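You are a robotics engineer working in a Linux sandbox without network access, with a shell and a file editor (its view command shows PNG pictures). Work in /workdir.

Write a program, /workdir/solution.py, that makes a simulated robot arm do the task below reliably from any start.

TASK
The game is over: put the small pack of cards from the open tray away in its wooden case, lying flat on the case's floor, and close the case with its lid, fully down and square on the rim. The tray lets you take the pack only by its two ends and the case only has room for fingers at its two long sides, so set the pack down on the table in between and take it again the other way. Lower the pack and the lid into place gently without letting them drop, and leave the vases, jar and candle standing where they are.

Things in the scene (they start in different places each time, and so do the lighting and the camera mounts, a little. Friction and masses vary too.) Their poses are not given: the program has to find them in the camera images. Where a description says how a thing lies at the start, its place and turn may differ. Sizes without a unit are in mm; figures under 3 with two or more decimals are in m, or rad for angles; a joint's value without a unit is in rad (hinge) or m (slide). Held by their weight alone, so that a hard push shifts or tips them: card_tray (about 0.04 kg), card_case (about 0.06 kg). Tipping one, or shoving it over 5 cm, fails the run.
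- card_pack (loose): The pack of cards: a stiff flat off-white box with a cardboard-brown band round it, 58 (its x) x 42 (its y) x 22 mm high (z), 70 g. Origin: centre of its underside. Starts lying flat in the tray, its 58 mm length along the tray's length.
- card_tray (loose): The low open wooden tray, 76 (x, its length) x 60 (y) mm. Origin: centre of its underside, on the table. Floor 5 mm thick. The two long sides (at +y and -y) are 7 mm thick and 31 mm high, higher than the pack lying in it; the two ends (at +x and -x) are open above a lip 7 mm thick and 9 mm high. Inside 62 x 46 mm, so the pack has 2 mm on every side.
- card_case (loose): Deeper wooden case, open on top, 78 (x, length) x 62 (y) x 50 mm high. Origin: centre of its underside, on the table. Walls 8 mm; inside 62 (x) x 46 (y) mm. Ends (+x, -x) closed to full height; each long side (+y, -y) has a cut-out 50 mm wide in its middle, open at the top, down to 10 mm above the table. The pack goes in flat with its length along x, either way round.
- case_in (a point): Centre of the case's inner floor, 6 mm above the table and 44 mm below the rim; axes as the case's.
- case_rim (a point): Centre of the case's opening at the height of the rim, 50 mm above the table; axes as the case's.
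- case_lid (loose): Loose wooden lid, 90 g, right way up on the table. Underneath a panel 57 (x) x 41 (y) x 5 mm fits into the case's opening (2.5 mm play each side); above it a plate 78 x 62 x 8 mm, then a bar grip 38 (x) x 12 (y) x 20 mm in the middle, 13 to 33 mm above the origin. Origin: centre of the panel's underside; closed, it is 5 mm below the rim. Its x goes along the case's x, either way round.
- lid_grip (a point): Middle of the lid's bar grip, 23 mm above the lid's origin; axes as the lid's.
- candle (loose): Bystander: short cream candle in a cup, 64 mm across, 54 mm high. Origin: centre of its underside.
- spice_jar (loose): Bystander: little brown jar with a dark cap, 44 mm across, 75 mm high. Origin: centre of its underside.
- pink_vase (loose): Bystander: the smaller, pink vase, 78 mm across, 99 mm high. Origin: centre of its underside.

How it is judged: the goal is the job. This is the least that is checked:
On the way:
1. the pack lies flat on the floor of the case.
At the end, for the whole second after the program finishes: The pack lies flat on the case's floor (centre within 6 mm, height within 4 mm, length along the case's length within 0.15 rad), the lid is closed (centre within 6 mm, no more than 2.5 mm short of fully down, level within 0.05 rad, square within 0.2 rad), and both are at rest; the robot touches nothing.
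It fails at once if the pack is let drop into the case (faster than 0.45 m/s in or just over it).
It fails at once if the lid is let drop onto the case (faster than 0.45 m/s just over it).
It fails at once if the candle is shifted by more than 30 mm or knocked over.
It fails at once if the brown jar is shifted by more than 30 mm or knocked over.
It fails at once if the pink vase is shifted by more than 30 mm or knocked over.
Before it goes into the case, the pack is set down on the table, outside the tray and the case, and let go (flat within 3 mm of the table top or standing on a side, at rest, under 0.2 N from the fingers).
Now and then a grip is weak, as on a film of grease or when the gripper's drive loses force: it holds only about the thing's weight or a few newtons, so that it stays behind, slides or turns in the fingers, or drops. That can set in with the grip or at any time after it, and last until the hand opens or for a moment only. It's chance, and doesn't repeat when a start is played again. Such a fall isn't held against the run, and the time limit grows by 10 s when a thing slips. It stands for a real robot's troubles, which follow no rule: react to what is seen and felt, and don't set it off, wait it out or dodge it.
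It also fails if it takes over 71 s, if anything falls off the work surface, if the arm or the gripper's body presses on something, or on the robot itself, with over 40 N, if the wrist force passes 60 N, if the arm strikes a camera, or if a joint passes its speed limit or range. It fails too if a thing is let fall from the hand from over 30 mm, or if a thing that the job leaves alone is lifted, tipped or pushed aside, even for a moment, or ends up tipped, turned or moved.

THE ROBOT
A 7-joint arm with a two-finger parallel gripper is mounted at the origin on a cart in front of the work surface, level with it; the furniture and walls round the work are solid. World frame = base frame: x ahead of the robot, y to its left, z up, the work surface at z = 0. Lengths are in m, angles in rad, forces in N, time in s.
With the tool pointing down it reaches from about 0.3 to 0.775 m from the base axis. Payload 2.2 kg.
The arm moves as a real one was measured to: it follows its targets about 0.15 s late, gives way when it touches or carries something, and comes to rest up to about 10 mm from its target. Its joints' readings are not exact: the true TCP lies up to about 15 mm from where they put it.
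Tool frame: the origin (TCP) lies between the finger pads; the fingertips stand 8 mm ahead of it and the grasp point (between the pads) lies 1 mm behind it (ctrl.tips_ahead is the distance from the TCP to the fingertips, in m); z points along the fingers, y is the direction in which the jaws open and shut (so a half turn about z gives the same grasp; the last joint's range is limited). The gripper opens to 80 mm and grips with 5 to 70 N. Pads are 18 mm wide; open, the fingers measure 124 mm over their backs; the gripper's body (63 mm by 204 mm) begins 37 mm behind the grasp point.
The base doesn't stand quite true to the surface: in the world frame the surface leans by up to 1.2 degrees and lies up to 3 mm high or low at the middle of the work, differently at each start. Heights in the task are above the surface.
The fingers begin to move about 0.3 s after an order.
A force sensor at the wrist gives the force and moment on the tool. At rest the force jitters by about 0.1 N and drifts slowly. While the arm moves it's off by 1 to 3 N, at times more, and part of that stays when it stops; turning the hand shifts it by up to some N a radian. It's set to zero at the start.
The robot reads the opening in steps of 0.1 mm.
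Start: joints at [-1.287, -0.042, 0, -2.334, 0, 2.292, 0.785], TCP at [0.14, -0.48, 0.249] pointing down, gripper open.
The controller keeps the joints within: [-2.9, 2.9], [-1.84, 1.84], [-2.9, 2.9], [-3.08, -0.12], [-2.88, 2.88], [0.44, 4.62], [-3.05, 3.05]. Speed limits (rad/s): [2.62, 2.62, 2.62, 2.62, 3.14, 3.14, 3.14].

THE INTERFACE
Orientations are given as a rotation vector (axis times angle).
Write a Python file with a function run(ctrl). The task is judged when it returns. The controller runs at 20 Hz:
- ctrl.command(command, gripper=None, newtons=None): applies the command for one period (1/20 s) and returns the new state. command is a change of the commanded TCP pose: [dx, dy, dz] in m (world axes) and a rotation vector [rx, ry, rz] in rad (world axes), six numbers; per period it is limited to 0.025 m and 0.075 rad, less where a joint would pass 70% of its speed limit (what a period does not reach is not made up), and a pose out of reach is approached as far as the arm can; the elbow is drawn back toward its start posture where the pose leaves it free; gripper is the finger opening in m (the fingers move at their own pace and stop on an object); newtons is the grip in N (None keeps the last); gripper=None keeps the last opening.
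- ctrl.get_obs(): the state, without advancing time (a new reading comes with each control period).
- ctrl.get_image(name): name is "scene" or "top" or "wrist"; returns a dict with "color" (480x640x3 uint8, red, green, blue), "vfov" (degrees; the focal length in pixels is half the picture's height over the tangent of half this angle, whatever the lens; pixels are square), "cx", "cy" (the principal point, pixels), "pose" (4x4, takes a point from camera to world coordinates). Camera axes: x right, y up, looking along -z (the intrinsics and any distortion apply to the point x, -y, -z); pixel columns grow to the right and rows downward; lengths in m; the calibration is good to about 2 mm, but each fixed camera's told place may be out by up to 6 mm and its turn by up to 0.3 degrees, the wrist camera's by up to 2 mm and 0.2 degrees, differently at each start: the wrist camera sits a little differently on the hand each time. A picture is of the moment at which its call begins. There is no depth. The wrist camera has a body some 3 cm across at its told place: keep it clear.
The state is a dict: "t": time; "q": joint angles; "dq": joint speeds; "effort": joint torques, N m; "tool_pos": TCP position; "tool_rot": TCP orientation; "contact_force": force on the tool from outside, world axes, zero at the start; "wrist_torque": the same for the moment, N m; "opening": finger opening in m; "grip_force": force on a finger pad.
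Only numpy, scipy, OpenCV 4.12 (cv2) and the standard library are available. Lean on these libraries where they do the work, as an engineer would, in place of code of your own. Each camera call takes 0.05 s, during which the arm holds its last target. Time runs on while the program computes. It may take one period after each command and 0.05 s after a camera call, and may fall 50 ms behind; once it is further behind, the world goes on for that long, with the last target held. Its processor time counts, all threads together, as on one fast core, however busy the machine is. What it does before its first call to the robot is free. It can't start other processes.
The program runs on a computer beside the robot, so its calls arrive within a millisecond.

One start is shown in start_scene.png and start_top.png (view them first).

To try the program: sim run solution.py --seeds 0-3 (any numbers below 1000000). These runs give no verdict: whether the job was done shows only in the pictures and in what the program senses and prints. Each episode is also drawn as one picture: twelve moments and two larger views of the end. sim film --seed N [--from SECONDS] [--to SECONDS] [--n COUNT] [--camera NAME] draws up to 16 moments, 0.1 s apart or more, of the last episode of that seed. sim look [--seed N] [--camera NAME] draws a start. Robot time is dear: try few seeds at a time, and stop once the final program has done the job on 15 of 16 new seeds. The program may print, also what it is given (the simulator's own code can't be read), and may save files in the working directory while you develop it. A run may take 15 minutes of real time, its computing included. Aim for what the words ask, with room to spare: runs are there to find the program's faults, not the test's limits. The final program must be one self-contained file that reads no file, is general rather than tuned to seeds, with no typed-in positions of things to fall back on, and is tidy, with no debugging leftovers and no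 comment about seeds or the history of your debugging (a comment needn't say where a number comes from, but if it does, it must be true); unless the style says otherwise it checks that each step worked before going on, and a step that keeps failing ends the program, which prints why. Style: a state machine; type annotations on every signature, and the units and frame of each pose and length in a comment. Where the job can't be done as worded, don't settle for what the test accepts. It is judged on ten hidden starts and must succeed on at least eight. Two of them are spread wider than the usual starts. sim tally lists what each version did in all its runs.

```bash
cd /workdir; ls -la; sim --help; nproc; python3 -V
```

View /workdir/start_scene.png

View /workdir/start_top.png

```text
total 1076
drwxr-xr-x  3 agent agent   4096 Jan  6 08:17 .
drwxr-xr-x 23 root  root    4096 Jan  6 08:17 ..
drwxr-xr-x  2 agent agent   4096 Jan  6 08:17 pics
-rw-r--r--  1 agent agent 545009 Jan  1  1970 start_scene.png
-rw-r--r--  1 agent agent 538474 Jan  1  1970 start_top.png
usage: sim [-h] {run,look,film,tally} ...

positional arguments:
  {run,look,film,tally}

options:
  -h, --help            show this help message and exit
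4
Python 3.13.15
```

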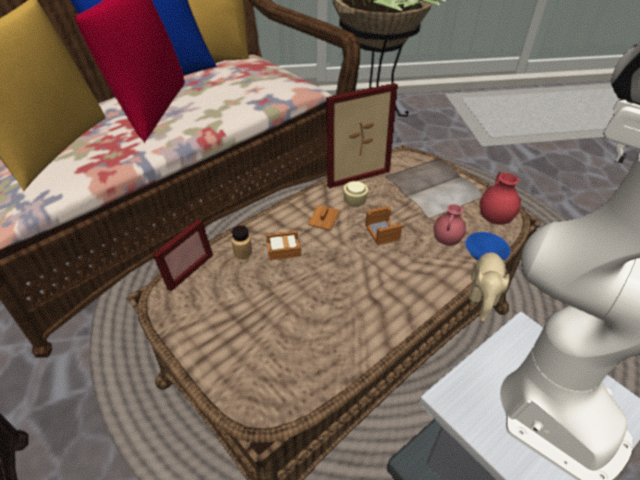

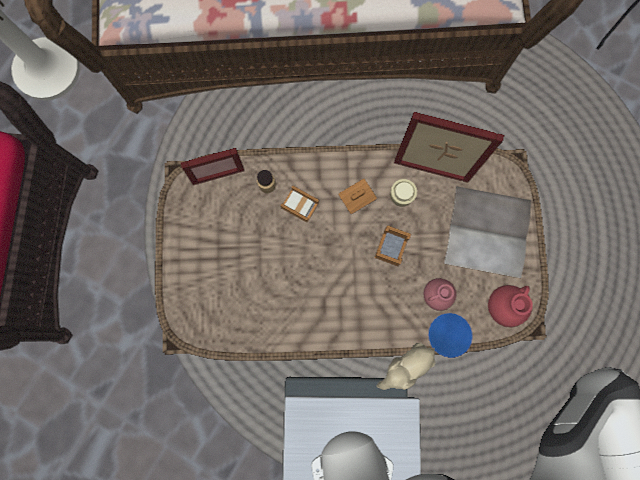

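```bash
cd /workdir; for c in run look film tally; do sim $c --help; done; ls pics; sim tally; python3 -c "import cv2,scipy,numpy;print(cv2.__version__,scipy.__version__,numpy.__version__)"; pip list 2>/dev/null
```

```text
usage: sim run [-h] [--seeds SEEDS] [--film] program

positional arguments:
  program

options:
  -h, --help     show this help message and exit
  --seeds SEEDS
  --film
usage: sim look [-h] [--seed SEED] [--camera CAMERA]

options:
  -h, --help       show this help message and exit
  --seed SEED
  --camera CAMERA
usage: sim film [-h] [--seed SEED] [--from START] [--to STOP] [--n N]
                [--camera CAMERA]

options:
  -h, --help       show this help message and exit
  --seed SEED
  --from START
  --to STOP
  --n N
  --camera CAMERA
usage: sim tally [-h] [program]

positional arguments:
  program

options:
  -h, --help  show this help message and exit
no runs yet
4.12.0 1.16.1 2.3.5
```

```bash
cd /workdir; for s in 0 1 2 3; do sim look --seed $s --camera top; done; sim look --seed 0 --camera wrist; sim look --seed 0; ls pics
```

```text
picture: /workdir/pics/look_1.png
picture: /workdir/pics/look_2.png
picture: /workdir/pics/look_3.png
picture: /workdir/pics/look_4.png
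picture: /workdir/pics/look_5.png
picture: /workdir/pics/look_6.png
look_1.png
look_2.png
look_3.png
look_4.png
look_5.png
look_6.png
```

```bash
cd /workdir; for s in 4 5 6 7 8 9 10 11; do sim look --seed $s --camera top; done >/dev/null; python3 -c "
import cv2,numpy as np
ims=[cv2.imread(f'pics/look_{i}.png') for i in [1,2,3,4,7,8,9,10,11,12,13,14]]
print(ims[0].shape)
ims=[i[90:400,120:580] for i in ims]
cv2.imwrite('m.png',np.vstack([np.hstack(ims[k:k+3]) for k in range(0,12,3)]))"
```

View /workdir/m.png

View /workdir/pics/look_5.png

```text
(480, 640, 3)
```

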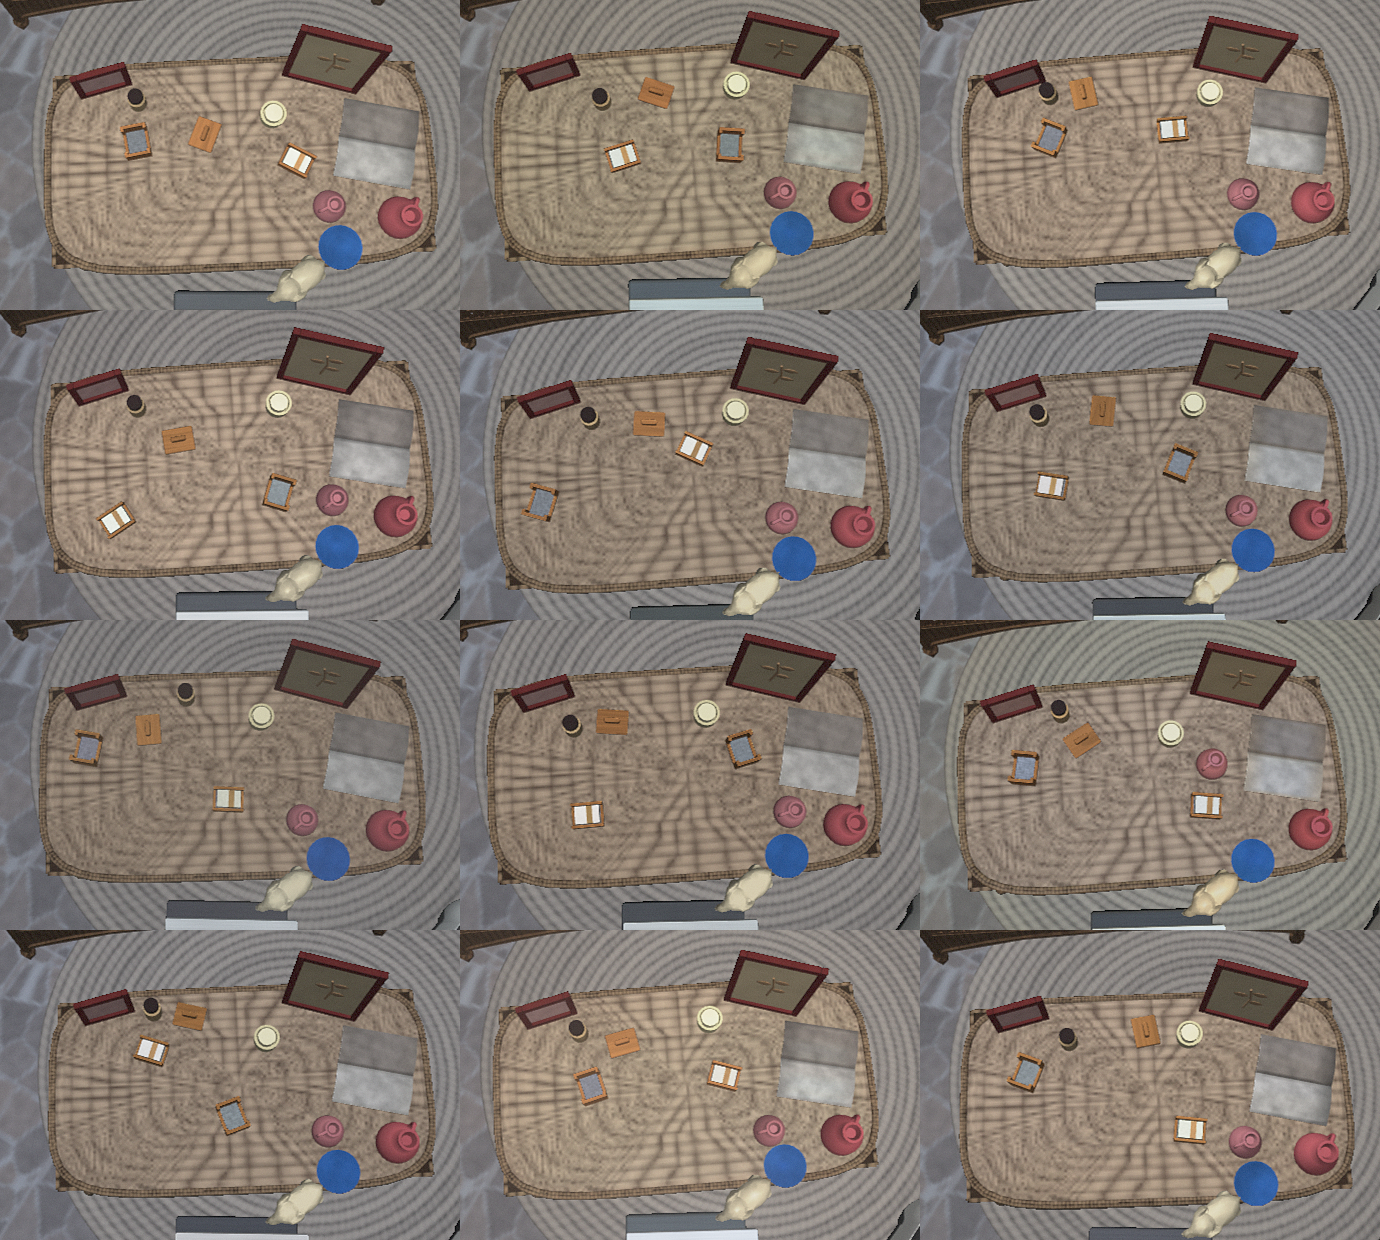

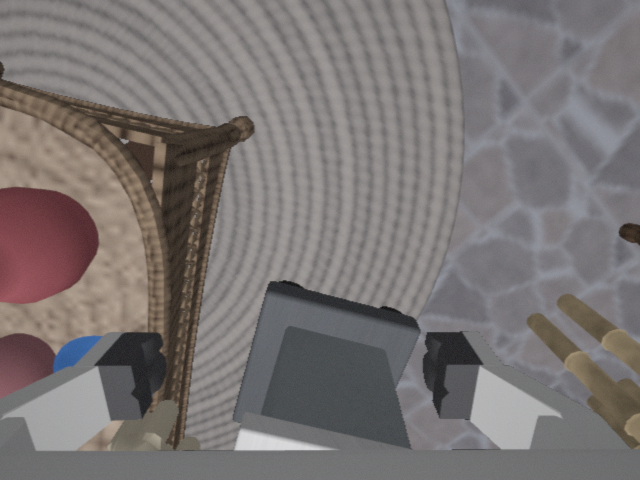

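```bash
cd /workdir; mkdir -p data; cat > probe0.py <<'E'
import numpy as np, pickle, time
from scipy.spatial.transform import Rotation as R
def run(ctrl):
    np.set_printoptions(precision=4,suppress=True,linewidth=150)
    print([a for a in dir(ctrl) if not a.startswith('_')], ctrl.tips_ahead)
    o=ctrl.get_obs(); print(o)
    D={}
    for n in ['top','scene','wrist']:
        im=ctrl.get_image(n); D[n]=im
        print(n,{k:v for k,v in im.items() if k!='color'})
    T=np.eye(4);T[:3,:3]=R.from_rotvec(o['tool_rot']).as_matrix();T[:3,3]=o['tool_pos']
    print(np.linalg.inv(T)@D['wrist']['pose'])
    pickle.dump(D,open('data/p0.pkl','wb'))
E
sim run probe0.py --seeds 0
```

```text
seed 0: ran (1.45 s)
  peaks (forces smoothed over 0.04 s; joint_speed as a share of its limit): {'wrist_N': 0.05, 'joint_speed': 0.0}
  printed:
    ['MotionError', 'command', 'get_image', 'get_obs', 'tips_ahead'] 0.008
    {'t': 0.0, 'q': array([-1.2871, -0.0424,  0.0002, -2.3364, -0.    ,  2.2923,  0.7854]), 'dq': array([-0.0013, -0.0002, -0.0014, -0.0002,  0.0004,  0.0017,  0.0002]), 'effort': array([ -0.097 , -26.7908,  -0.1222,  21.1939,   0.4702,   2.3992,   0.0489]), 'tool_pos': array([ 0.1398, -0.4792,  0.2486]), 'tool_rot': array([-2.5125,  1.8843,  0.0021]), 'contact_force': array([0., 0., 0.]), 'wrist_torque': array([-0.0027, -0.0017, -0.004 ]), 'grip_force': 0.0, 'opening': 0.08054599999999999}
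    top {'vfov': 46.98966774616004, 'cx': 324.0858592392413, 'cy': 235.3194545084921, 'pose': array([[ 0.0026,  0.9837, -0.18  ,  0.3016],
           [-1.    ,  0.001 , -0.0091,  0.0802],
           [-0.0088,  0.18  ,  0.9836,  1.3575],
           [ 0.    ,  0.    ,  0.    ,  1.    ]])}
    scene {'vfov': 52.54206085997548, 'cx': 323.56554954985904, 'cy': 238.46922084671195, 'pose': array([[-0.69  ,  0.5004, -0.523 , -0.0658],
           [-0.7233, -0.504 ,  0.472 ,  0.5766],
           [-0.0274,  0.704 ,  0.7097,  0.8349],
           [ 0.    ,  0.    ,  0.    ,  1.    ]])}
    wrist {'vfov': 68.48378365461343, 'cx': 319.1532421275836, 'cy': 231.5334715392774, 'pose': array([[-0.9595,  0.267 ,  0.0896,  0.1507],
           [-0.2817, -0.9095, -0.3058, -0.5477],
           [-0.0002, -0.3187,  0.9479,  0.3316],
           [ 0.    ,  0.    ,  0.    ,  1.    ]])}
    [[ 0.0017  0.9484  0.3171  0.0687]
     [ 1.     -0.0017 -0.0004  0.0087]
     [ 0.0002  0.3171 -0.9484 -0.0831]
     [ 0.      0.      0.      1.    ]]
1 run
```

```bash
cd /workdir; cat > probe1.py <<'E'
import numpy as np, pickle, os
from scipy.spatial.transform import Rotation as R
def run(ctrl):
    np.set_printoptions(precision=4,suppress=True,linewidth=150)
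    D={}; L=[]
    for n in ['top','scene','wrist']: D[n]=ctrl.get_image(n)
    o=ctrl.get_obs()
    p=o['tool_pos'].copy(); yaw=[-1.287]
    S=dict(p=p)
    def go(t,y,T,hold):
        n=int(T*20); d=np.array(t)-S['p']; dy=y-yaw[0]; s0=0
        for i in range(1,n+1+hold):
            u=min(i/n,1); s=u*u*(3-2*u)
            o=ctrl.command([*(d*(s-s0)),0,0,dy*(s-s0)]); S['p']=S['p']+d*(s-s0); yaw[0]+=dy*(s-s0); s0=s
            L.append(dict(o,cmd=S['p'].copy(),yaw=yaw[0]))
    W=[]
    def snap(): W.append((ctrl.get_obs(),ctrl.get_image('wrist')))
    go([0.45,-0.2,0.25],-0.3,2,0)
    go([0.5,0.0,0.25],0,1.2,15); snap()
    from_top=lambda u,v,z:(lambda P,d:P[:3,3]+d*(z-P[2,3])/d[2])(D['top']['pose'],D['top']['pose'][:3,:3]@np.array([(u-D['top']['cx'])/552,-(v-D['top']['cy'])/552,-1]))
    for (u,v,y) in [(417,250,-0.5),(325,224,-0.3),(256,231,0.2)]:
        c=from_top(u,v,0.025); print(c)
        for z in [0.14,0.085]:
            go([c[0],c[1],z],y,1.2 if z>0.1 else 0.7,15); snap()
        if u==256:
            for d in ([0.002,0,0],[0.002,0.002,0],[0,0,0.002],[0,0,0]):
                go(np.array([c[0],c[1],z])+d,y,0.2,12); snap()
        go([c[0],c[1],0.16],y,0.7,0)
    for g in (0.042,0.0,0.08):
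        for i in range(25): L.append(dict(ctrl.command([0]*6,gripper=g),cmd=S['p'].copy(),yaw=yaw[0]))
        snap()
    pickle.dump((D,L,W),open('data/p1.pkl','wb'))
E
sim run probe1.py --seeds 0; python3 -c "
import pickle,cv2,numpy as np
from scipy.spatial.transform import Rotation as R
np.set_printoptions(precision=4,suppress=True,linewidth=150)
D,L,W=pickle.load(open('data/p1.pkl','rb'))
for o,im in W:
    T=np.eye(4);T[:3,:3]=R.from_rotvec(o['tool_rot']).as_matrix();T[:3,3]=o['tool_pos']
    print(o['tool_pos'],T[:3,2],(np.linalg.inv(T)@im['pose'])[:3,3])
ims=[w[1]['color'][...,::-1] for w in W]
cv2.imwrite('m.png',np.vstack([np.hstack([ims[i] for i in r]) for r in [(1,2),(3,4),(5,6)]]))
cv2.imwrite('m2.png',np.vstack([np.hstack([ims[0],ims[-3]]),np.hstack([ims[-2],cv2.resize(D['top']['color'][160:310,230:430,::-1],(640,480))])]))
for l in L[::2]: print('%.2f'%l['t'],l['cmd'],((l['tool_pos']-l['cmd'])*1000).round(1),l['contact_force'].round(1),'%.4f'%l['opening'])
"
```

View /workdir/m.png

View /workdir/m2.png

```text
seed 0: ran (25.35 s)
  peaks (forces smoothed over 0.04 s; joint_speed as a share of its limit): {'wrist_N': 1.48, 'joint_speed': 0.16}
  printed:
    [ 0.5093 -0.1342  0.025 ]
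    [0.5738 0.0903 0.025 ]
    [0.5561 0.2601 0.025 ]
seed 0 drawn, picture: /workdir/pics/film_2_0.png
1 run
[0.4959 0.0002 0.2504] [ 0.001   0.0095 -1.    ] [ 0.0687  0.0087 -0.0831]
[ 0.505  -0.1327  0.1405] [-0.0121  0.0137 -0.9998] [ 0.0687  0.0087 -0.0831]
[ 0.5054 -0.1329  0.0854] [-0.0125  0.0155 -0.9998] [ 0.0687  0.0087 -0.0831]
[0.5716 0.0902 0.14  ] [ 0.0139  0.0142 -0.9998] [ 0.0687  0.0087 -0.0831]
[0.5691 0.0887 0.0856] [-0.0165  0.0015 -0.9999] [ 0.0687  0.0087 -0.0831]
[0.5535 0.2585 0.1404] [ 0.0097  0.0113 -0.9999] [ 0.0687  0.0087 -0.0831]
[0.552  0.2562 0.0857] [-0.0112 -0.0117 -0.9999] [ 0.0687  0.0087 -0.0831]
[0.5536 0.2559 0.0865] [-0.0088 -0.0116 -0.9999] [ 0.0687  0.0087 -0.0831]
[0.5534 0.2577 0.0869] [-0.008  -0.0111 -0.9999] [ 0.0687  0.0087 -0.0831]
[0.5537 0.257  0.0868] [-0.0083 -0.011  -0.9999] [ 0.0687  0.0087 -0.0831]
[0.5537 0.2569 0.0867] [-0.0085 -0.0112 -0.9999] [ 0.0687  0.0087 -0.0831]
[0.5589 0.2589 0.1581] [ 0.013  -0.0052 -0.9999] [ 0.0687  0.0087 -0.0831]
[0.5589 0.2589 0.1581] [ 0.013  -0.0052 -0.9999] [ 0.0687  0.0087 -0.0831]
[0.5589 0.2589 0.158 ] [ 0.013  -0.0053 -0.9999] [ 0.0687  0.0087 -0.0831]
0.20 [ 0.1404 -0.4787  0.2486] [-0.6 -0.5 -0. ] [-0.2 -0.  -0.1] 0.0805
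0.30 [ 0.1448 -0.4747  0.2486] [-4.9 -4.5 -0. ] [-0.4 -0.1  0.1] 0.0805
0.40 [ 0.1531 -0.4672  0.2486] [-11.4 -11.   -0.5] [-1.5 -0.3  0.8] 0.0805
0.50 [ 0.165  -0.4565  0.2487] [-16.3 -17.8  -2.4] [-1.1 -0.4  0.6] 0.0805
0.60 [ 0.1798 -0.4432  0.2488] [-19.  -23.6  -4.8] [-1.7 -0.7 -0.3] 0.0805
0.70 [ 0.1973 -0.4275  0.2489] [-20.8 -27.9  -6.1] [-1.7 -0.6 -0.1] 0.0805
0.80 [ 0.2168 -0.4099  0.2489] [-22.7 -30.8  -5.9] [-1.2 -0.1 -1.1] 0.0805
0.90 [ 0.2379 -0.3909  0.249 ] [-24.8 -32.5  -5.1] [-1.5 -1.3 -0.5] 0.0805
1.00 [ 0.2603 -0.3708  0.2491] [-26.6 -33.1  -4.4] [-0.1  0.2 -1. ] 0.0805
1.10 [ 0.2833 -0.3501  0.2492] [-27.7 -32.9  -3.9] [-0.3 -0.1 -0.4] 0.0805
1.20 [ 0.3065 -0.3291  0.2493] [-28.3 -32.2  -3.6] [ 0.9  1.5 -0.6] 0.0805
1.30 [ 0.3295 -0.3084  0.2495] [-28.5 -31.   -3.2] [-2.4 -0.3 -0.5] 0.0805
1.40 [ 0.3518 -0.2883  0.2496] [-28.3 -29.3  -3. ] [-0.3  2.2 -0.7] 0.0805
1.50 [ 0.373  -0.2693  0.2496] [-29.  -26.1  -3.4] [ 0.3  1.5 -0.3] 0.0805
1.60 [ 0.3925 -0.2517  0.2497] [-29.5 -22.6  -2.2] [-0.3  1.6  0.4] 0.0805
1.70 [ 0.41   -0.236   0.2498] [-29.1 -19.    0.6] [-0.5  0.5 -0.1] 0.0805
1.80 [ 0.4248 -0.2227  0.2499] [-27.3 -15.2   2.8] [-1.6  1.3 -0.2] 0.0805
1.90 [ 0.4367 -0.212   0.2499] [-24.  -11.2   3.3] [0.2 0.1 0.2] 0.0805
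2.00 [ 0.445  -0.2045  0.25  ] [-19.2  -7.2   2.7] [-0.3  0.1  0.4] 0.0805
2.10 [ 0.4494 -0.2005  0.25  ] [-13.2  -2.8   1.7] [-0.6  0.4  0.8] 0.0805
2.20 [ 0.4503 -0.199   0.25  ] [-6.8  0.9  0.9] [-1.2 -0.1  0.1] 0.0805
2.30 [ 0.4521 -0.1914  0.25  ] [-5.3 -4.4  0.2] [-0.7  0.4  0.2] 0.0805
2.40 [ 0.4556 -0.1776  0.25  ] [ -7.2 -15.5  -0.3] [-1.3 -1.3 -0.7] 0.0805
2.50 [ 0.4603 -0.1589  0.25  ] [ -8.2 -25.4  -0.3] [-1.9 -1.4 -0.5] 0.0805
2.60 [ 0.4658 -0.1367  0.25  ] [ -7.7 -31.8  -0.3] [-1.5 -2.1 -0.1] 0.0805
2.70 [ 0.4719 -0.1125  0.25  ] [ -6.9 -35.   -0.7] [-1.   0.4 -1.2] 0.0805
2.80 [ 0.4781 -0.0875  0.25  ] [ -6.5 -35.4  -1.3] [ 0.4 -0.3 -1.8] 0.0805
2.90 [ 0.4842 -0.0633  0.25  ] [ -6.6 -33.8  -1.6] [-0.1 -1.2  0.5] 0.0805
3.00 [ 0.4897 -0.0411  0.25  ] [ -7.8 -30.7  -1.7] [-1.8 -2.3  0.9] 0.0805
3.10 [ 0.4944 -0.0224  0.25  ] [ -9.1 -26.   -1.5] [0.2 1.7 0.4] 0.0805
3.20 [ 0.4979 -0.0086  0.25  ] [ -9.5 -19.6  -0. ] [-1.4 -0.5 -0.2] 0.0805
3.30 [ 0.4997 -0.001   0.25  ] [ -8.5 -11.4   1.5] [-0.7 -0.1 -0.1] 0.0805
3.40 [ 0.5  -0.    0.25] [-6.5 -2.   1.8] [-1.4 -0.   0.6] 0.0805
3.50 [ 0.5  -0.    0.25] [-5.2  2.1  1.2] [-0.7  0.7 -0.3] 0.0805
3.60 [ 0.5  -0.    0.25] [-4.6  1.   0.5] [-1.4 -0.1 -0.6] 0.0805
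3.70 [ 0.5  -0.    0.25] [-4.3 -0.7  0.1] [-1.1 -0.7 -0.1] 0.0805
3.80 [ 0.5  -0.    0.25] [-4.1 -0.8  0.1] [-0.9 -0.5 -0.1] 0.0805
3.90 [ 0.5  -0.    0.25] [-4.1 -0.2  0.2] [-1.  -0.6 -0.4] 0.0805
4.00 [ 0.5  -0.    0.25] [-4.1  0.2  0.3] [-1.3 -0.1 -0.1] 0.0805
4.10 [ 0.5  -0.    0.25] [-4.1  0.2  0.4] [-1.1 -0.4 -0.1] 0.0805
4.25 [ 0.5002 -0.0026  0.2478] [-4.2  2.8  2.6] [-1.  -0.2  0.1] 0.0805
4.35 [ 0.5007 -0.0099  0.2419] [-4.8  9.1  8.1] [-1.  -0.1 -0.1] 0.0805
4.45 [ 0.5015 -0.021   0.2328] [-6.1 15.3 14.5] [-0.4  1.1 -0.1] 0.0805
4.55 [ 0.5024 -0.0348  0.2215] [-7.1 19.3 19.8] [ 0.1  1.5 -0.3] 0.0805
4.65 [ 0.5035 -0.0505  0.2086] [-7.3 21.8 22.4] [-0.1 -0.1 -0. ] 0.0805
4.75 [ 0.5047 -0.0671  0.195 ] [-7.5 23.6 22.8] [-1.7 -1.6  1.3] 0.0805
4.85 [ 0.5058 -0.0837  0.1814] [-7.6 24.4 22.1] [-0.4 -1.2 -0.5] 0.0805
4.95 [ 0.5069 -0.0994  0.1685] [-8.3 23.6 20.4] [-0.1 -0.   0.1] 0.0805
5.05 [ 0.5078 -0.1132  0.1572] [-9.5 21.4 18. ] [-1.  -1.  -0.8] 0.0805
5.15 [ 0.5086 -0.1242  0.1481] [-9.9 18.  15. ] [-3.3 -1.3 -2.1] 0.0805
5.25 [ 0.5091 -0.1315  0.1422] [-9.3 13.3 11.1] [-0.7 -2.5  0.4] 0.0805
5.35 [ 0.5093 -0.1342  0.14  ] [-8.   7.2  5.6] [-0.6 -0.6  0.4] 0.0805
5.45 [ 0.5093 -0.1342  0.14  ] [-6.6  2.6  0.9] [-1.  -0.8 -0.3] 0.0805
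5.55 [ 0.5093 -0.1342  0.14  ] [-5.3  1.7 -0.3] [-0.5  0.3  0.3] 0.0805
5.65 [ 0.5093 -0.1342  0.14  ] [-4.5  1.5  0.3] [-1.  -0.1  0.4] 0.0805
5.75 [ 0.5093 -0.1342  0.14  ] [-4.3  1.4  0.5] [-0.6 -0.3 -0. ] 0.0805
5.85 [ 0.5093 -0.1342  0.14  ] [-4.3  1.4  0.5] [-0.7  0.1 -0.1] 0.0805
5.95 [ 0.5093 -0.1342  0.14  ] [-4.3  1.4  0.5] [-0.5 -0.   0. ] 0.0805
6.05 [ 0.5093 -0.1342  0.14  ] [-4.3  1.4  0.5] [-0.7 -0.2  0. ] 0.0805
6.20 [ 0.5093 -0.1342  0.1392] [-4.3  1.4  1.3] [-0.7  0.   0. ] 0.0805
6.30 [ 0.5093 -0.1342  0.1335] [-4.3  1.4  7. ] [-0.8 -0.1  0. ] 0.0805
6.40 [ 0.5093 -0.1342  0.124 ] [-4.6  1.3 15.4] [-0.9 -0.1  0.4] 0.0805
6.50 [ 0.5093 -0.1342  0.1125] [-4.9  1.3 21.3] [-1.8 -0.3  0.6] 0.0805
6.60 [ 0.5093 -0.1342  0.101 ] [-5.3  1.5 22.1] [-1.3 -0.6  0.2] 0.0805
6.70 [ 0.5093 -0.1342  0.0915] [-5.8  1.7 18.2] [ 1.  -0.3  0.9] 0.0805
6.80 [ 0.5093 -0.1342  0.0858] [-6.3  1.9 11.2] [-1.1 -0.5 -0.7] 0.0805
6.90 [ 0.5093 -0.1342  0.085 ] [-6.7  2.1  2.9] [-1.3 -0.1  0.5] 0.0805
7.00 [ 0.5093 -0.1342  0.085 ] [-6.2  2.  -0.8] [-0.9  0.2 -0.5] 0.0805
7.10 [ 0.5093 -0.1342  0.085 ] [-5.   1.7 -0.3] [-0.6  0.3  0.4] 0.0805
7.20 [ 0.5093 -0.1342  0.085 ] [-4.   1.5  0.4] [-0.7  0.1  0.2] 0.0805
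7.30 [ 0.5093 -0.1342  0.085 ] [-3.9  1.4  0.5] [-0.7  0.1 -0.1] 0.0805
7.40 [ 0.5093 -0.1342  0.085 ] [-3.9  1.3  0.4] [-0.7  0.   0.2] 0.0805
7.50 [ 0.5093 -0.1342  0.085 ] [-3.9  1.3  0.4] [-0.6 -0.1  0.1] 0.0805
7.60 [ 0.5093 -0.1342  0.085 ] [-3.9  1.3  0.4] [-0.7  0.   0.1] 0.0805
7.75 [ 0.5093 -0.1342  0.0892] [-3.9  1.3 -3.7] [-0.8  0.1 -0.1] 0.0805
7.85 [ 0.5093 -0.1342  0.0999] [ -3.3   1.1 -14. ] [-0.7  0.2 -0.1] 0.0805
7.95 [ 0.5093 -0.1342  0.1145] [ -0.1   0.3 -25.4] [-1.2  0.3 -0.6] 0.0805
8.05 [ 0.5093 -0.1342  0.1305] [  4.3  -1.  -32. ] [-0.8  0.5 -1.9] 0.0805
8.15 [ 0.5093 -0.1342  0.1451] [  6.8  -1.8 -31.3] [-1.8 -1.  -0.7] 0.0805
8.25 [ 0.5093 -0.1342  0.1558] [  7.3  -2.2 -23.8] [-0.1 -0.9  0.2] 0.0805
8.35 [ 0.5093 -0.1342  0.16  ] [  6.8  -2.1 -11.7] [-1.6 -1.4  1.8] 0.0805
8.45 [ 0.5106 -0.1297  0.1596] [ 4.5 -6.2 -1.4] [-1.6 -0.3  1.6] 0.0805
8.55 [ 0.5141 -0.1175  0.1585] [  0.4 -16.7   1.5] [-0.  -1.4 -0.2] 0.0805
8.65 [ 0.5194 -0.0991  0.1569] [ -4.9 -27.7   1.6] [-1.2 -3.6 -1.3] 0.0805
8.75 [ 0.526  -0.076   0.1548] [ -8.6 -34.4   2.9] [ 0.7 -1.   0.7] 0.0805
8.85 [ 0.5336 -0.0497  0.1525] [-11.8 -36.3   4.5] [-2.3  0.  -1.4] 0.0805
8.95 [ 0.5416 -0.0219  0.15  ] [-15.1 -35.9   5.7] [-3.5 -1.7 -0.9] 0.0805
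9.05 [0.5496 0.0059 0.1475] [-16.9 -35.2   6.7] [-2.3 -1.4  0.9] 0.0805
9.15 [0.5571 0.0321 0.1452] [-17.2 -33.6   7.1] [ 0.1 -0.2  0.7] 0.0805
9.25 [0.5637 0.0553 0.1431] [-16.4 -30.    6.8] [-0.5 -0.   0.3] 0.0805
9.35 [0.569  0.0737 0.1415] [-14.4 -24.    5.7] [-0.1  0.3 -0.1] 0.0805
9.45 [0.5726 0.0859 0.1404] [-11.4 -15.9   4.3] [-0.4  0.8  1.1] 0.0805
9.55 [0.5738 0.0903 0.14  ] [-7.7 -5.8  2.4] [-0.1  0.7 -0.7] 0.0805
9.65 [0.5738 0.0903 0.14  ] [-4.5  1.9  0.9] [0.1 0.2 0.2] 0.0805
9.75 [0.5738 0.0903 0.14  ] [-3.   2.9  0.1] [-0.8 -0.2 -0.1] 0.0805
9.85 [0.5738 0.0903 0.14  ] [-2.4  0.9  0.2] [-0.7 -0.3  0.5] 0.0805
9.95 [0.5738 0.0903 0.14  ] [-2.1 -0.2  0.2] [-0.9 -0.2  0.2] 0.0805
10.05 [0.5738 0.0903 0.14  ] [-2.2 -0.3  0.2] [-1.  -0.2  0.1] 0.0805
10.15 [0.5738 0.0903 0.14  ] [-2.2 -0.1  0.1] [-0.8  0.1 -0. ] 0.0805
10.25 [0.5738 0.0903 0.14  ] [-2.2 -0.1  0. ] [-1.2 -0.1  0.4] 0.0805
10.40 [0.5738 0.0903 0.1392] [-2.1 -0.4  0.8] [-0.9 -0.1  0.2] 0.0805
10.50 [0.5738 0.0903 0.1335] [-2.1 -0.5  6.3] [-0.6 -0.1  0.6] 0.0805
10.60 [0.5738 0.0903 0.124 ] [-2.6 -0.7 14.3] [-0.2 -0.4  1.1] 0.0805
10.70 [0.5738 0.0903 0.1125] [-4.7 -1.1 19.6] [ 0.5 -0.8  2. ] 0.0805
10.80 [0.5738 0.0903 0.101 ] [-7.8 -1.7 20.5] [-2.2 -1.7  0.8] 0.0805
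10.90 [0.5738 0.0903 0.0915] [-9.1 -1.8 17.7] [-0.1 -1.  -0.1] 0.0805
11.00 [0.5738 0.0903 0.0858] [-9.2 -1.8 11.5] [-0.6 -0.5 -0.8] 0.0805
11.10 [0.5738 0.0903 0.085 ] [-8.5 -1.7  3.4] [-0.9 -1.1 -1. ] 0.0805
11.20 [0.5738 0.0903 0.085 ] [-7.3 -1.5 -0.5] [-1.3  0.2 -0.9] 0.0805
11.30 [0.5738 0.0903 0.085 ] [-5.9 -1.4 -0.1] [-1.1 -0.6  0.2] 0.0805
11.40 [0.5738 0.0903 0.085 ] [-4.9 -1.2  0.6] [-0.8 -0.3  0.1] 0.0805
11.50 [0.5738 0.0903 0.085 ] [-4.7 -1.3  0.7] [-1.  -0.1 -0.4] 0.0805
11.60 [0.5738 0.0903 0.085 ] [-4.7 -1.4  0.7] [-1.  -0.1  0. ] 0.0805
11.70 [0.5738 0.0903 0.085 ] [-4.7 -1.5  0.6] [-1.  -0.2 -0. ] 0.0805
11.80 [0.5738 0.0903 0.085 ] [-4.7 -1.6  0.6] [-0.8 -0.1  0.1] 0.0805
11.95 [0.5738 0.0903 0.0892] [-4.7 -1.7 -3.6] [-0.7 -0.2 -0.2] 0.0805
12.05 [0.5738 0.0903 0.0999] [ -4.   -1.6 -13.8] [-1.2 -0.1 -0.9] 0.0805
12.15 [0.5738 0.0903 0.1145] [ -0.6  -1.1 -25. ] [-0.1 -0.4 -1.2] 0.0805
12.25 [0.5738 0.0903 0.1305] [  4.1  -0.6 -31.4] [-0.4  1.  -1. ] 0.0805
12.35 [0.5738 0.0903 0.1451] [  6.6  -0.6 -30.4] [ 0.3  0.8 -1.1] 0.0805
12.45 [0.5738 0.0903 0.1558] [  7.2  -0.8 -22.8] [-2.5  0.2  1.5] 0.0805
12.55 [0.5738 0.0903 0.16  ] [  6.6  -0.9 -10.9] [-1.1  0.9  1.8] 0.0805
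12.65 [0.5735 0.0937 0.1596] [ 6.  -4.2 -1. ] [-0.8 -0.   1.6] 0.0805
12.75 [0.5725 0.1029 0.1585] [  5.9 -12.3   1.5] [-0.9 -1.   0.5] 0.0805
12.85 [0.5711 0.1169 0.1569] [  4.7 -21.1   1.6] [-1.4 -1.2 -0.1] 0.0805
12.95 [0.5692 0.1343 0.1548] [  3.6 -26.9   2.8] [-0.9 -2.1  1. ] 0.0805
13.05 [0.5672 0.1542 0.1525] [  1.8 -29.    4.5] [-0.5 -1.5  0.7] 0.0805
13.15 [0.565  0.1752 0.15  ] [ -1.2 -29.6   5.3] [ 0.  -1.2 -0.1] 0.0805
13.25 [0.5628 0.1962 0.1475] [ -3.4 -29.3   5.8] [-0.7  0.2  0.1] 0.0805
13.35 [0.5607 0.2161 0.1452] [ -4.4 -27.8   6.1] [ 0.5 -0.5  0.5] 0.0805
13.45 [0.5589 0.2335 0.1431] [ -4.9 -25.    5.8] [-1.2  1.3  2. ] 0.0805
13.55 [0.5574 0.2475 0.1415] [ -5.2 -20.5   4.9] [-1.5  1.1  0.1] 0.0805
13.65 [0.5565 0.2567 0.1404] [ -5.3 -14.3   3.7] [-2.   0.1 -0.5] 0.0805
13.75 [0.5561 0.2601 0.14  ] [-5.3 -6.6  2.3] [-1.4  0.7  0.3] 0.0805
13.85 [0.5561 0.2601 0.14  ] [-5.  -0.6  1. ] [-1.6  0.3  0.2] 0.0805
13.95 [0.5561 0.2601 0.14  ] [-4.1  0.5  0.5] [-1.7 -0.3  0.2] 0.0805
14.05 [0.5561 0.2601 0.14  ] [-3.3 -0.4  0.6] [-1.3 -0.2  0.1] 0.0805
14.15 [0.5561 0.2601 0.14  ] [-2.8 -1.1  0.6] [-1.2 -0.   0.1] 0.0805
14.25 [0.5561 0.2601 0.14  ] [-2.7 -1.5  0.6] [-1.1 -0.5  0.2] 0.0805
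14.35 [0.5561 0.2601 0.14  ] [-2.7 -1.5  0.5] [-1.1 -0.5  0.1] 0.0805
14.45 [0.5561 0.2601 0.14  ] [-2.7 -1.5  0.4] [-1.2 -0.5  0.1] 0.0805
14.60 [0.5561 0.2601 0.1392] [-2.5 -1.7  1.1] [-1.1 -0.3  0.2] 0.0805
14.70 [0.5561 0.2601 0.1335] [-2.4 -1.9  6.7] [-0.9 -0.5  0.2] 0.0805
14.80 [0.5561 0.2601 0.124 ] [-2.8 -2.3 14.5] [-1.  -0.5  1.2] 0.0805
14.90 [0.5561 0.2601 0.1125] [-4.7 -3.3 19.5] [-1.6 -1.   0.3] 0.0805
15.00 [0.5561 0.2601 0.101 ] [-7.3 -4.6 20.3] [-1.7 -1.1 -0.1] 0.0805
15.10 [0.5561 0.2601 0.0915] [-8.3 -5.  17.3] [-1.6  0.6  1. ] 0.0805
15.20 [0.5561 0.2601 0.0858] [-8.4 -5.  11.1] [-0.9 -0.9 -0.5] 0.0805
15.30 [0.5561 0.2601 0.085 ] [-7.7 -4.7  3.1] [-1.5 -0.6 -1. ] 0.0805
15.40 [0.5561 0.2601 0.085 ] [-6.6 -4.3 -0.6] [-1.  -0.7 -0.3] 0.0805
15.50 [0.5561 0.2601 0.085 ] [-5.3 -3.8 -0. ] [-0.8 -0.7  0.3] 0.0805
15.60 [0.5561 0.2601 0.085 ] [-4.4 -3.4  0.8] [-0.7 -0.9  0.3] 0.0805
15.70 [0.5561 0.2601 0.085 ] [-4.2 -3.5  0.8] [-1.  -0.6  0.1] 0.0805
15.80 [0.5561 0.2601 0.085 ] [-4.2 -3.6  0.8] [-1.  -0.4 -0. ] 0.0805
15.90 [0.5561 0.2601 0.085 ] [-4.1 -3.7  0.7] [-0.8 -0.5 -0. ] 0.0805
16.00 [0.5561 0.2601 0.085 ] [-4.1 -3.9  0.7] [-0.9 -0.4  0.2] 0.0805
16.15 [0.5571 0.2601 0.085 ] [-5.1 -3.9  0.6] [-1.  -0.5 -0. ] 0.0805
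16.25 [0.5581 0.2601 0.085 ] [-5.8 -4.   0.7] [-1.  -0.6 -0.1] 0.0805
16.35 [0.5581 0.2601 0.085 ] [-5.  -4.2  1.3] [-1.  -0.7  0.2] 0.0805
16.45 [0.5581 0.2601 0.085 ] [-4.4 -4.3  1.6] [-1.2 -0.6  0.1] 0.0805
16.55 [0.5581 0.2601 0.085 ] [-4.4 -4.3  1.6] [-1.2 -0.3  0.1] 0.0805
16.65 [0.5581 0.2601 0.085 ] [-4.5 -4.2  1.6] [-1.1 -0.5  0.1] 0.0805
16.75 [0.5581 0.2601 0.085 ] [-4.5 -4.1  1.5] [-1.2 -0.3  0.1] 0.0805
16.85 [0.5581 0.2601 0.085 ] [-4.5 -4.1  1.5] [-1.1 -0.3  0. ] 0.0805
17.00 [0.5581 0.2611 0.085 ] [-4.5 -5.2  1.5] [-1.1 -0.6  0.1] 0.0805
17.10 [0.5581 0.2621 0.085 ] [-4.6 -5.8  1.5] [-0.8 -0.5  0.3] 0.0805
17.20 [0.5581 0.2621 0.085 ] [-4.7 -4.8  1.8] [-0.9 -0.8 -0. ] 0.0805
17.30 [0.5581 0.2621 0.085 ] [-4.8 -4.   2. ] [-1.3 -0.5  0.1] 0.0805
17.40 [0.5581 0.2621 0.085 ] [-4.8 -4.   1.9] [-1.3 -0.6  0.1] 0.0805
17.50 [0.5581 0.2621 0.085 ] [-4.7 -4.2  1.9] [-1.2 -0.7 -0. ] 0.0805
17.60 [0.5581 0.2621 0.085 ] [-4.7 -4.4  1.9] [-1.1 -0.8 -0.3] 0.0805
17.70 [0.5581 0.2621 0.085 ] [-4.7 -4.3  1.9] [-1.2 -0.7 -0.1] 0.0805
17.85 [0.5571 0.2611 0.086 ] [-3.7 -3.3  0.9] [-1.2 -0.5 -0.3] 0.0805
17.95 [0.5561 0.2601 0.087 ] [-2.7 -2.4 -0.1] [-1.2 -0.2  0.1] 0.0805
18.05 [0.5561 0.2601 0.087 ] [-2.5 -2.9 -0.2] [-1.1 -0.6  0.1] 0.0805
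18.15 [0.5561 0.2601 0.087 ] [-2.3 -3.3 -0.2] [-1.  -0.7  0. ] 0.0805
18.25 [0.5561 0.2601 0.087 ] [-2.3 -3.3 -0.2] [-1.2 -0.7  0.1] 0.0805
18.35 [0.5561 0.2601 0.087 ] [-2.4 -3.1 -0.2] [-0.9 -0.6  0.1] 0.0805
18.45 [0.5561 0.2601 0.087 ] [-2.4 -3.  -0.2] [-1.1 -0.6  0.1] 0.0805
18.55 [0.5561 0.2601 0.087 ] [-2.4 -3.1 -0.2] [-1.  -0.5  0.1] 0.0805
18.70 [0.5561 0.2601 0.086 ] [-2.4 -3.1  0.8] [-0.9 -0.6  0. ] 0.0805
18.80 [0.5561 0.2601 0.085 ] [-2.4 -3.1  1.8] [-1.  -0.6 -0.2] 0.0805
18.90 [0.5561 0.2601 0.085 ] [-2.4 -3.2  1.8] [-1.  -0.6 -0. ] 0.0805
19.00 [0.5561 0.2601 0.085 ] [-2.4 -3.1  1.8] [-1.1 -0.8  0.1] 0.0805
19.10 [0.5561 0.2601 0.085 ] [-2.4 -3.1  1.7] [-0.9 -0.6  0.1] 0.0805
19.20 [0.5561 0.2601 0.085 ] [-2.4 -3.1  1.7] [-0.9 -0.7  0.1] 0.0805
19.30 [0.5561 0.2601 0.085 ] [-2.4 -3.1  1.7] [-1.1 -0.6  0.1] 0.0805
19.40 [0.5561 0.2601 0.085 ] [-2.4 -3.1  1.7] [-1.1 -0.8  0. ] 0.0805
19.55 [0.5561 0.2601 0.0892] [-2.4 -3.1 -2.4] [-1.1 -0.7 -0.1] 0.0805
19.65 [0.5561 0.2601 0.0999] [ -2.3  -3.1 -13. ] [-1.2 -0.5 -0.3] 0.0805
19.75 [0.5561 0.2601 0.1145] [ -0.1  -2.1 -24.9] [-1.9 -0.9 -0.8] 0.0805
19.85 [0.5561 0.2601 0.1305] [  4.   -0.3 -31.2] [-1.6 -1.2 -2. ] 0.0805
19.95 [0.5561 0.2601 0.1451] [  6.6   0.7 -29.9] [-1.  -1.8 -0.1] 0.0805
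20.05 [0.5561 0.2601 0.1558] [  7.1   0.8 -22.1] [-1.3 -1.6 -0.9] 0.0805
20.15 [0.5561 0.2601 0.16  ] [  6.4   0.6 -10.3] [-0.7 -1.6  1.7] 0.0805
20.25 [0.5561 0.2601 0.16  ] [ 5.5  0.3 -1. ] [-1.3 -0.6  1.2] 0.0805
20.35 [0.5561 0.2601 0.16  ] [4.7 0.1 0.3] [-0.8 -0.3 -0. ] 0.0805
20.45 [0.5561 0.2601 0.16  ] [ 3.3 -0.8 -1.3] [-1.2 -0.3 -0.2] 0.0805
20.55 [0.5561 0.2601 0.16  ] [ 2.8 -1.2 -1.9] [-1.  -0.6 -0.2] 0.0744
20.65 [0.5561 0.2601 0.16  ] [ 2.8 -1.2 -1.9] [-0.8 -0.4  0. ] 0.0648
20.75 [0.5561 0.2601 0.16  ] [ 2.8 -1.1 -1.9] [-0.7 -0.5  0.1] 0.0548
20.85 [0.5561 0.2601 0.16  ] [ 2.8 -1.1 -1.9] [-0.8 -0.5  0.2] 0.0452
20.95 [0.5561 0.2601 0.16  ] [ 2.8 -1.1 -1.9] [-0.8 -0.4  0.1] 0.0424
21.05 [0.5561 0.2601 0.16  ] [ 2.8 -1.1 -1.9] [-0.8 -0.5  0.1] 0.0420
21.15 [0.5561 0.2601 0.16  ] [ 2.8 -1.1 -1.9] [-0.7 -0.3  0. ] 0.0420
21.25 [0.5561 0.2601 0.16  ] [ 2.8 -1.1 -1.9] [-0.7 -0.4 -0.1] 0.0420
21.35 [0.5561 0.2601 0.16  ] [ 2.8 -1.1 -1.9] [-0.8 -0.5 -0. ] 0.0420
21.50 [0.5561 0.2601 0.16  ] [ 2.8 -1.1 -1.9] [-0.9 -0.4 -0. ] 0.0420
21.60 [0.5561 0.2601 0.16  ] [ 2.8 -1.1 -1.9] [-0.6 -0.5  0.1] 0.0420
21.70 [0.5561 0.2601 0.16  ] [ 2.7 -1.1 -1.9] [-0.9 -0.5 -0. ] 0.0420
21.80 [0.5561 0.2601 0.16  ] [ 2.8 -1.1 -1.9] [-0.7 -0.4  0.1] 0.0399
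21.90 [0.5561 0.2601 0.16  ] [ 2.8 -1.1 -1.9] [-0.8 -0.3  0.1] 0.0312
22.00 [0.5561 0.2601 0.16  ] [ 2.7 -1.1 -1.9] [-0.9 -0.3  0.2] 0.0213
22.10 [0.5561 0.2601 0.16  ] [ 2.7 -1.1 -1.9] [-0.8 -0.4  0.2] 0.0113
22.20 [0.5561 0.2601 0.16  ] [ 2.8 -1.1 -1.9] [-0.7 -0.4  0.1] 0.0024
22.30 [0.5561 0.2601 0.16  ] [ 2.7 -1.1 -1.9] [-0.8 -0.3  0.1] 0.0004
22.40 [0.5561 0.2601 0.16  ] [ 2.7 -1.1 -1.9] [-0.9 -0.4  0.1] 0.0004
22.50 [0.5561 0.2601 0.16  ] [ 2.7 -1.1 -1.9] [-0.7 -0.3  0. ] 0.0004
22.60 [0.5561 0.2601 0.16  ] [ 2.7 -1.1 -1.9] [-0.8 -0.3  0.1] 0.0004
22.70 [0.5561 0.2601 0.16  ] [ 2.7 -1.1 -1.9] [-0.8 -0.3  0. ] 0.0004
22.85 [0.5561 0.2601 0.16  ] [ 2.8 -1.1 -1.9] [-0.7 -0.3  0.1] 0.0004
22.95 [0.5561 0.2601 0.16  ] [ 2.7 -1.1 -1.9] [-0.8 -0.3  0.1] 0.0004
23.05 [0.5561 0.2601 0.16  ] [ 2.7 -1.1 -1.9] [-0.9 -0.4  0.2] 0.0004
23.15 [0.5561 0.2601 0.16  ] [ 2.7 -1.1 -1.9] [-0.8 -0.3  0. ] 0.0066
23.25 [0.5561 0.2601 0.16  ] [ 2.7 -1.1 -1.9] [-0.8 -0.4  0.1] 0.0162
23.35 [0.5561 0.2601 0.16  ] [ 2.7 -1.1 -1.9] [-0.7 -0.3  0.1] 0.0262
23.45 [0.5561 0.2601 0.16  ] [ 2.8 -1.1 -1.9] [-0.8 -0.4  0.1] 0.0362
23.55 [0.5561 0.2601 0.16  ] [ 2.7 -1.1 -2. ] [-0.8 -0.4  0.2] 0.0461
23.65 [0.5561 0.2601 0.16  ] [ 2.8 -1.1 -1.9] [-0.8 -0.5  0.1] 0.0561
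23.75 [0.5561 0.2601 0.16  ] [ 2.8 -1.1 -1.9] [-1.  -0.3  0. ] 0.0661
23.85 [0.5561 0.2601 0.16  ] [ 2.7 -1.1 -2. ] [-0.8 -0.3  0.1] 0.0760
23.95 [0.5561 0.2601 0.16  ] [ 2.7 -1.1 -1.9] [-0.7 -0.4  0.1] 0.0795
```

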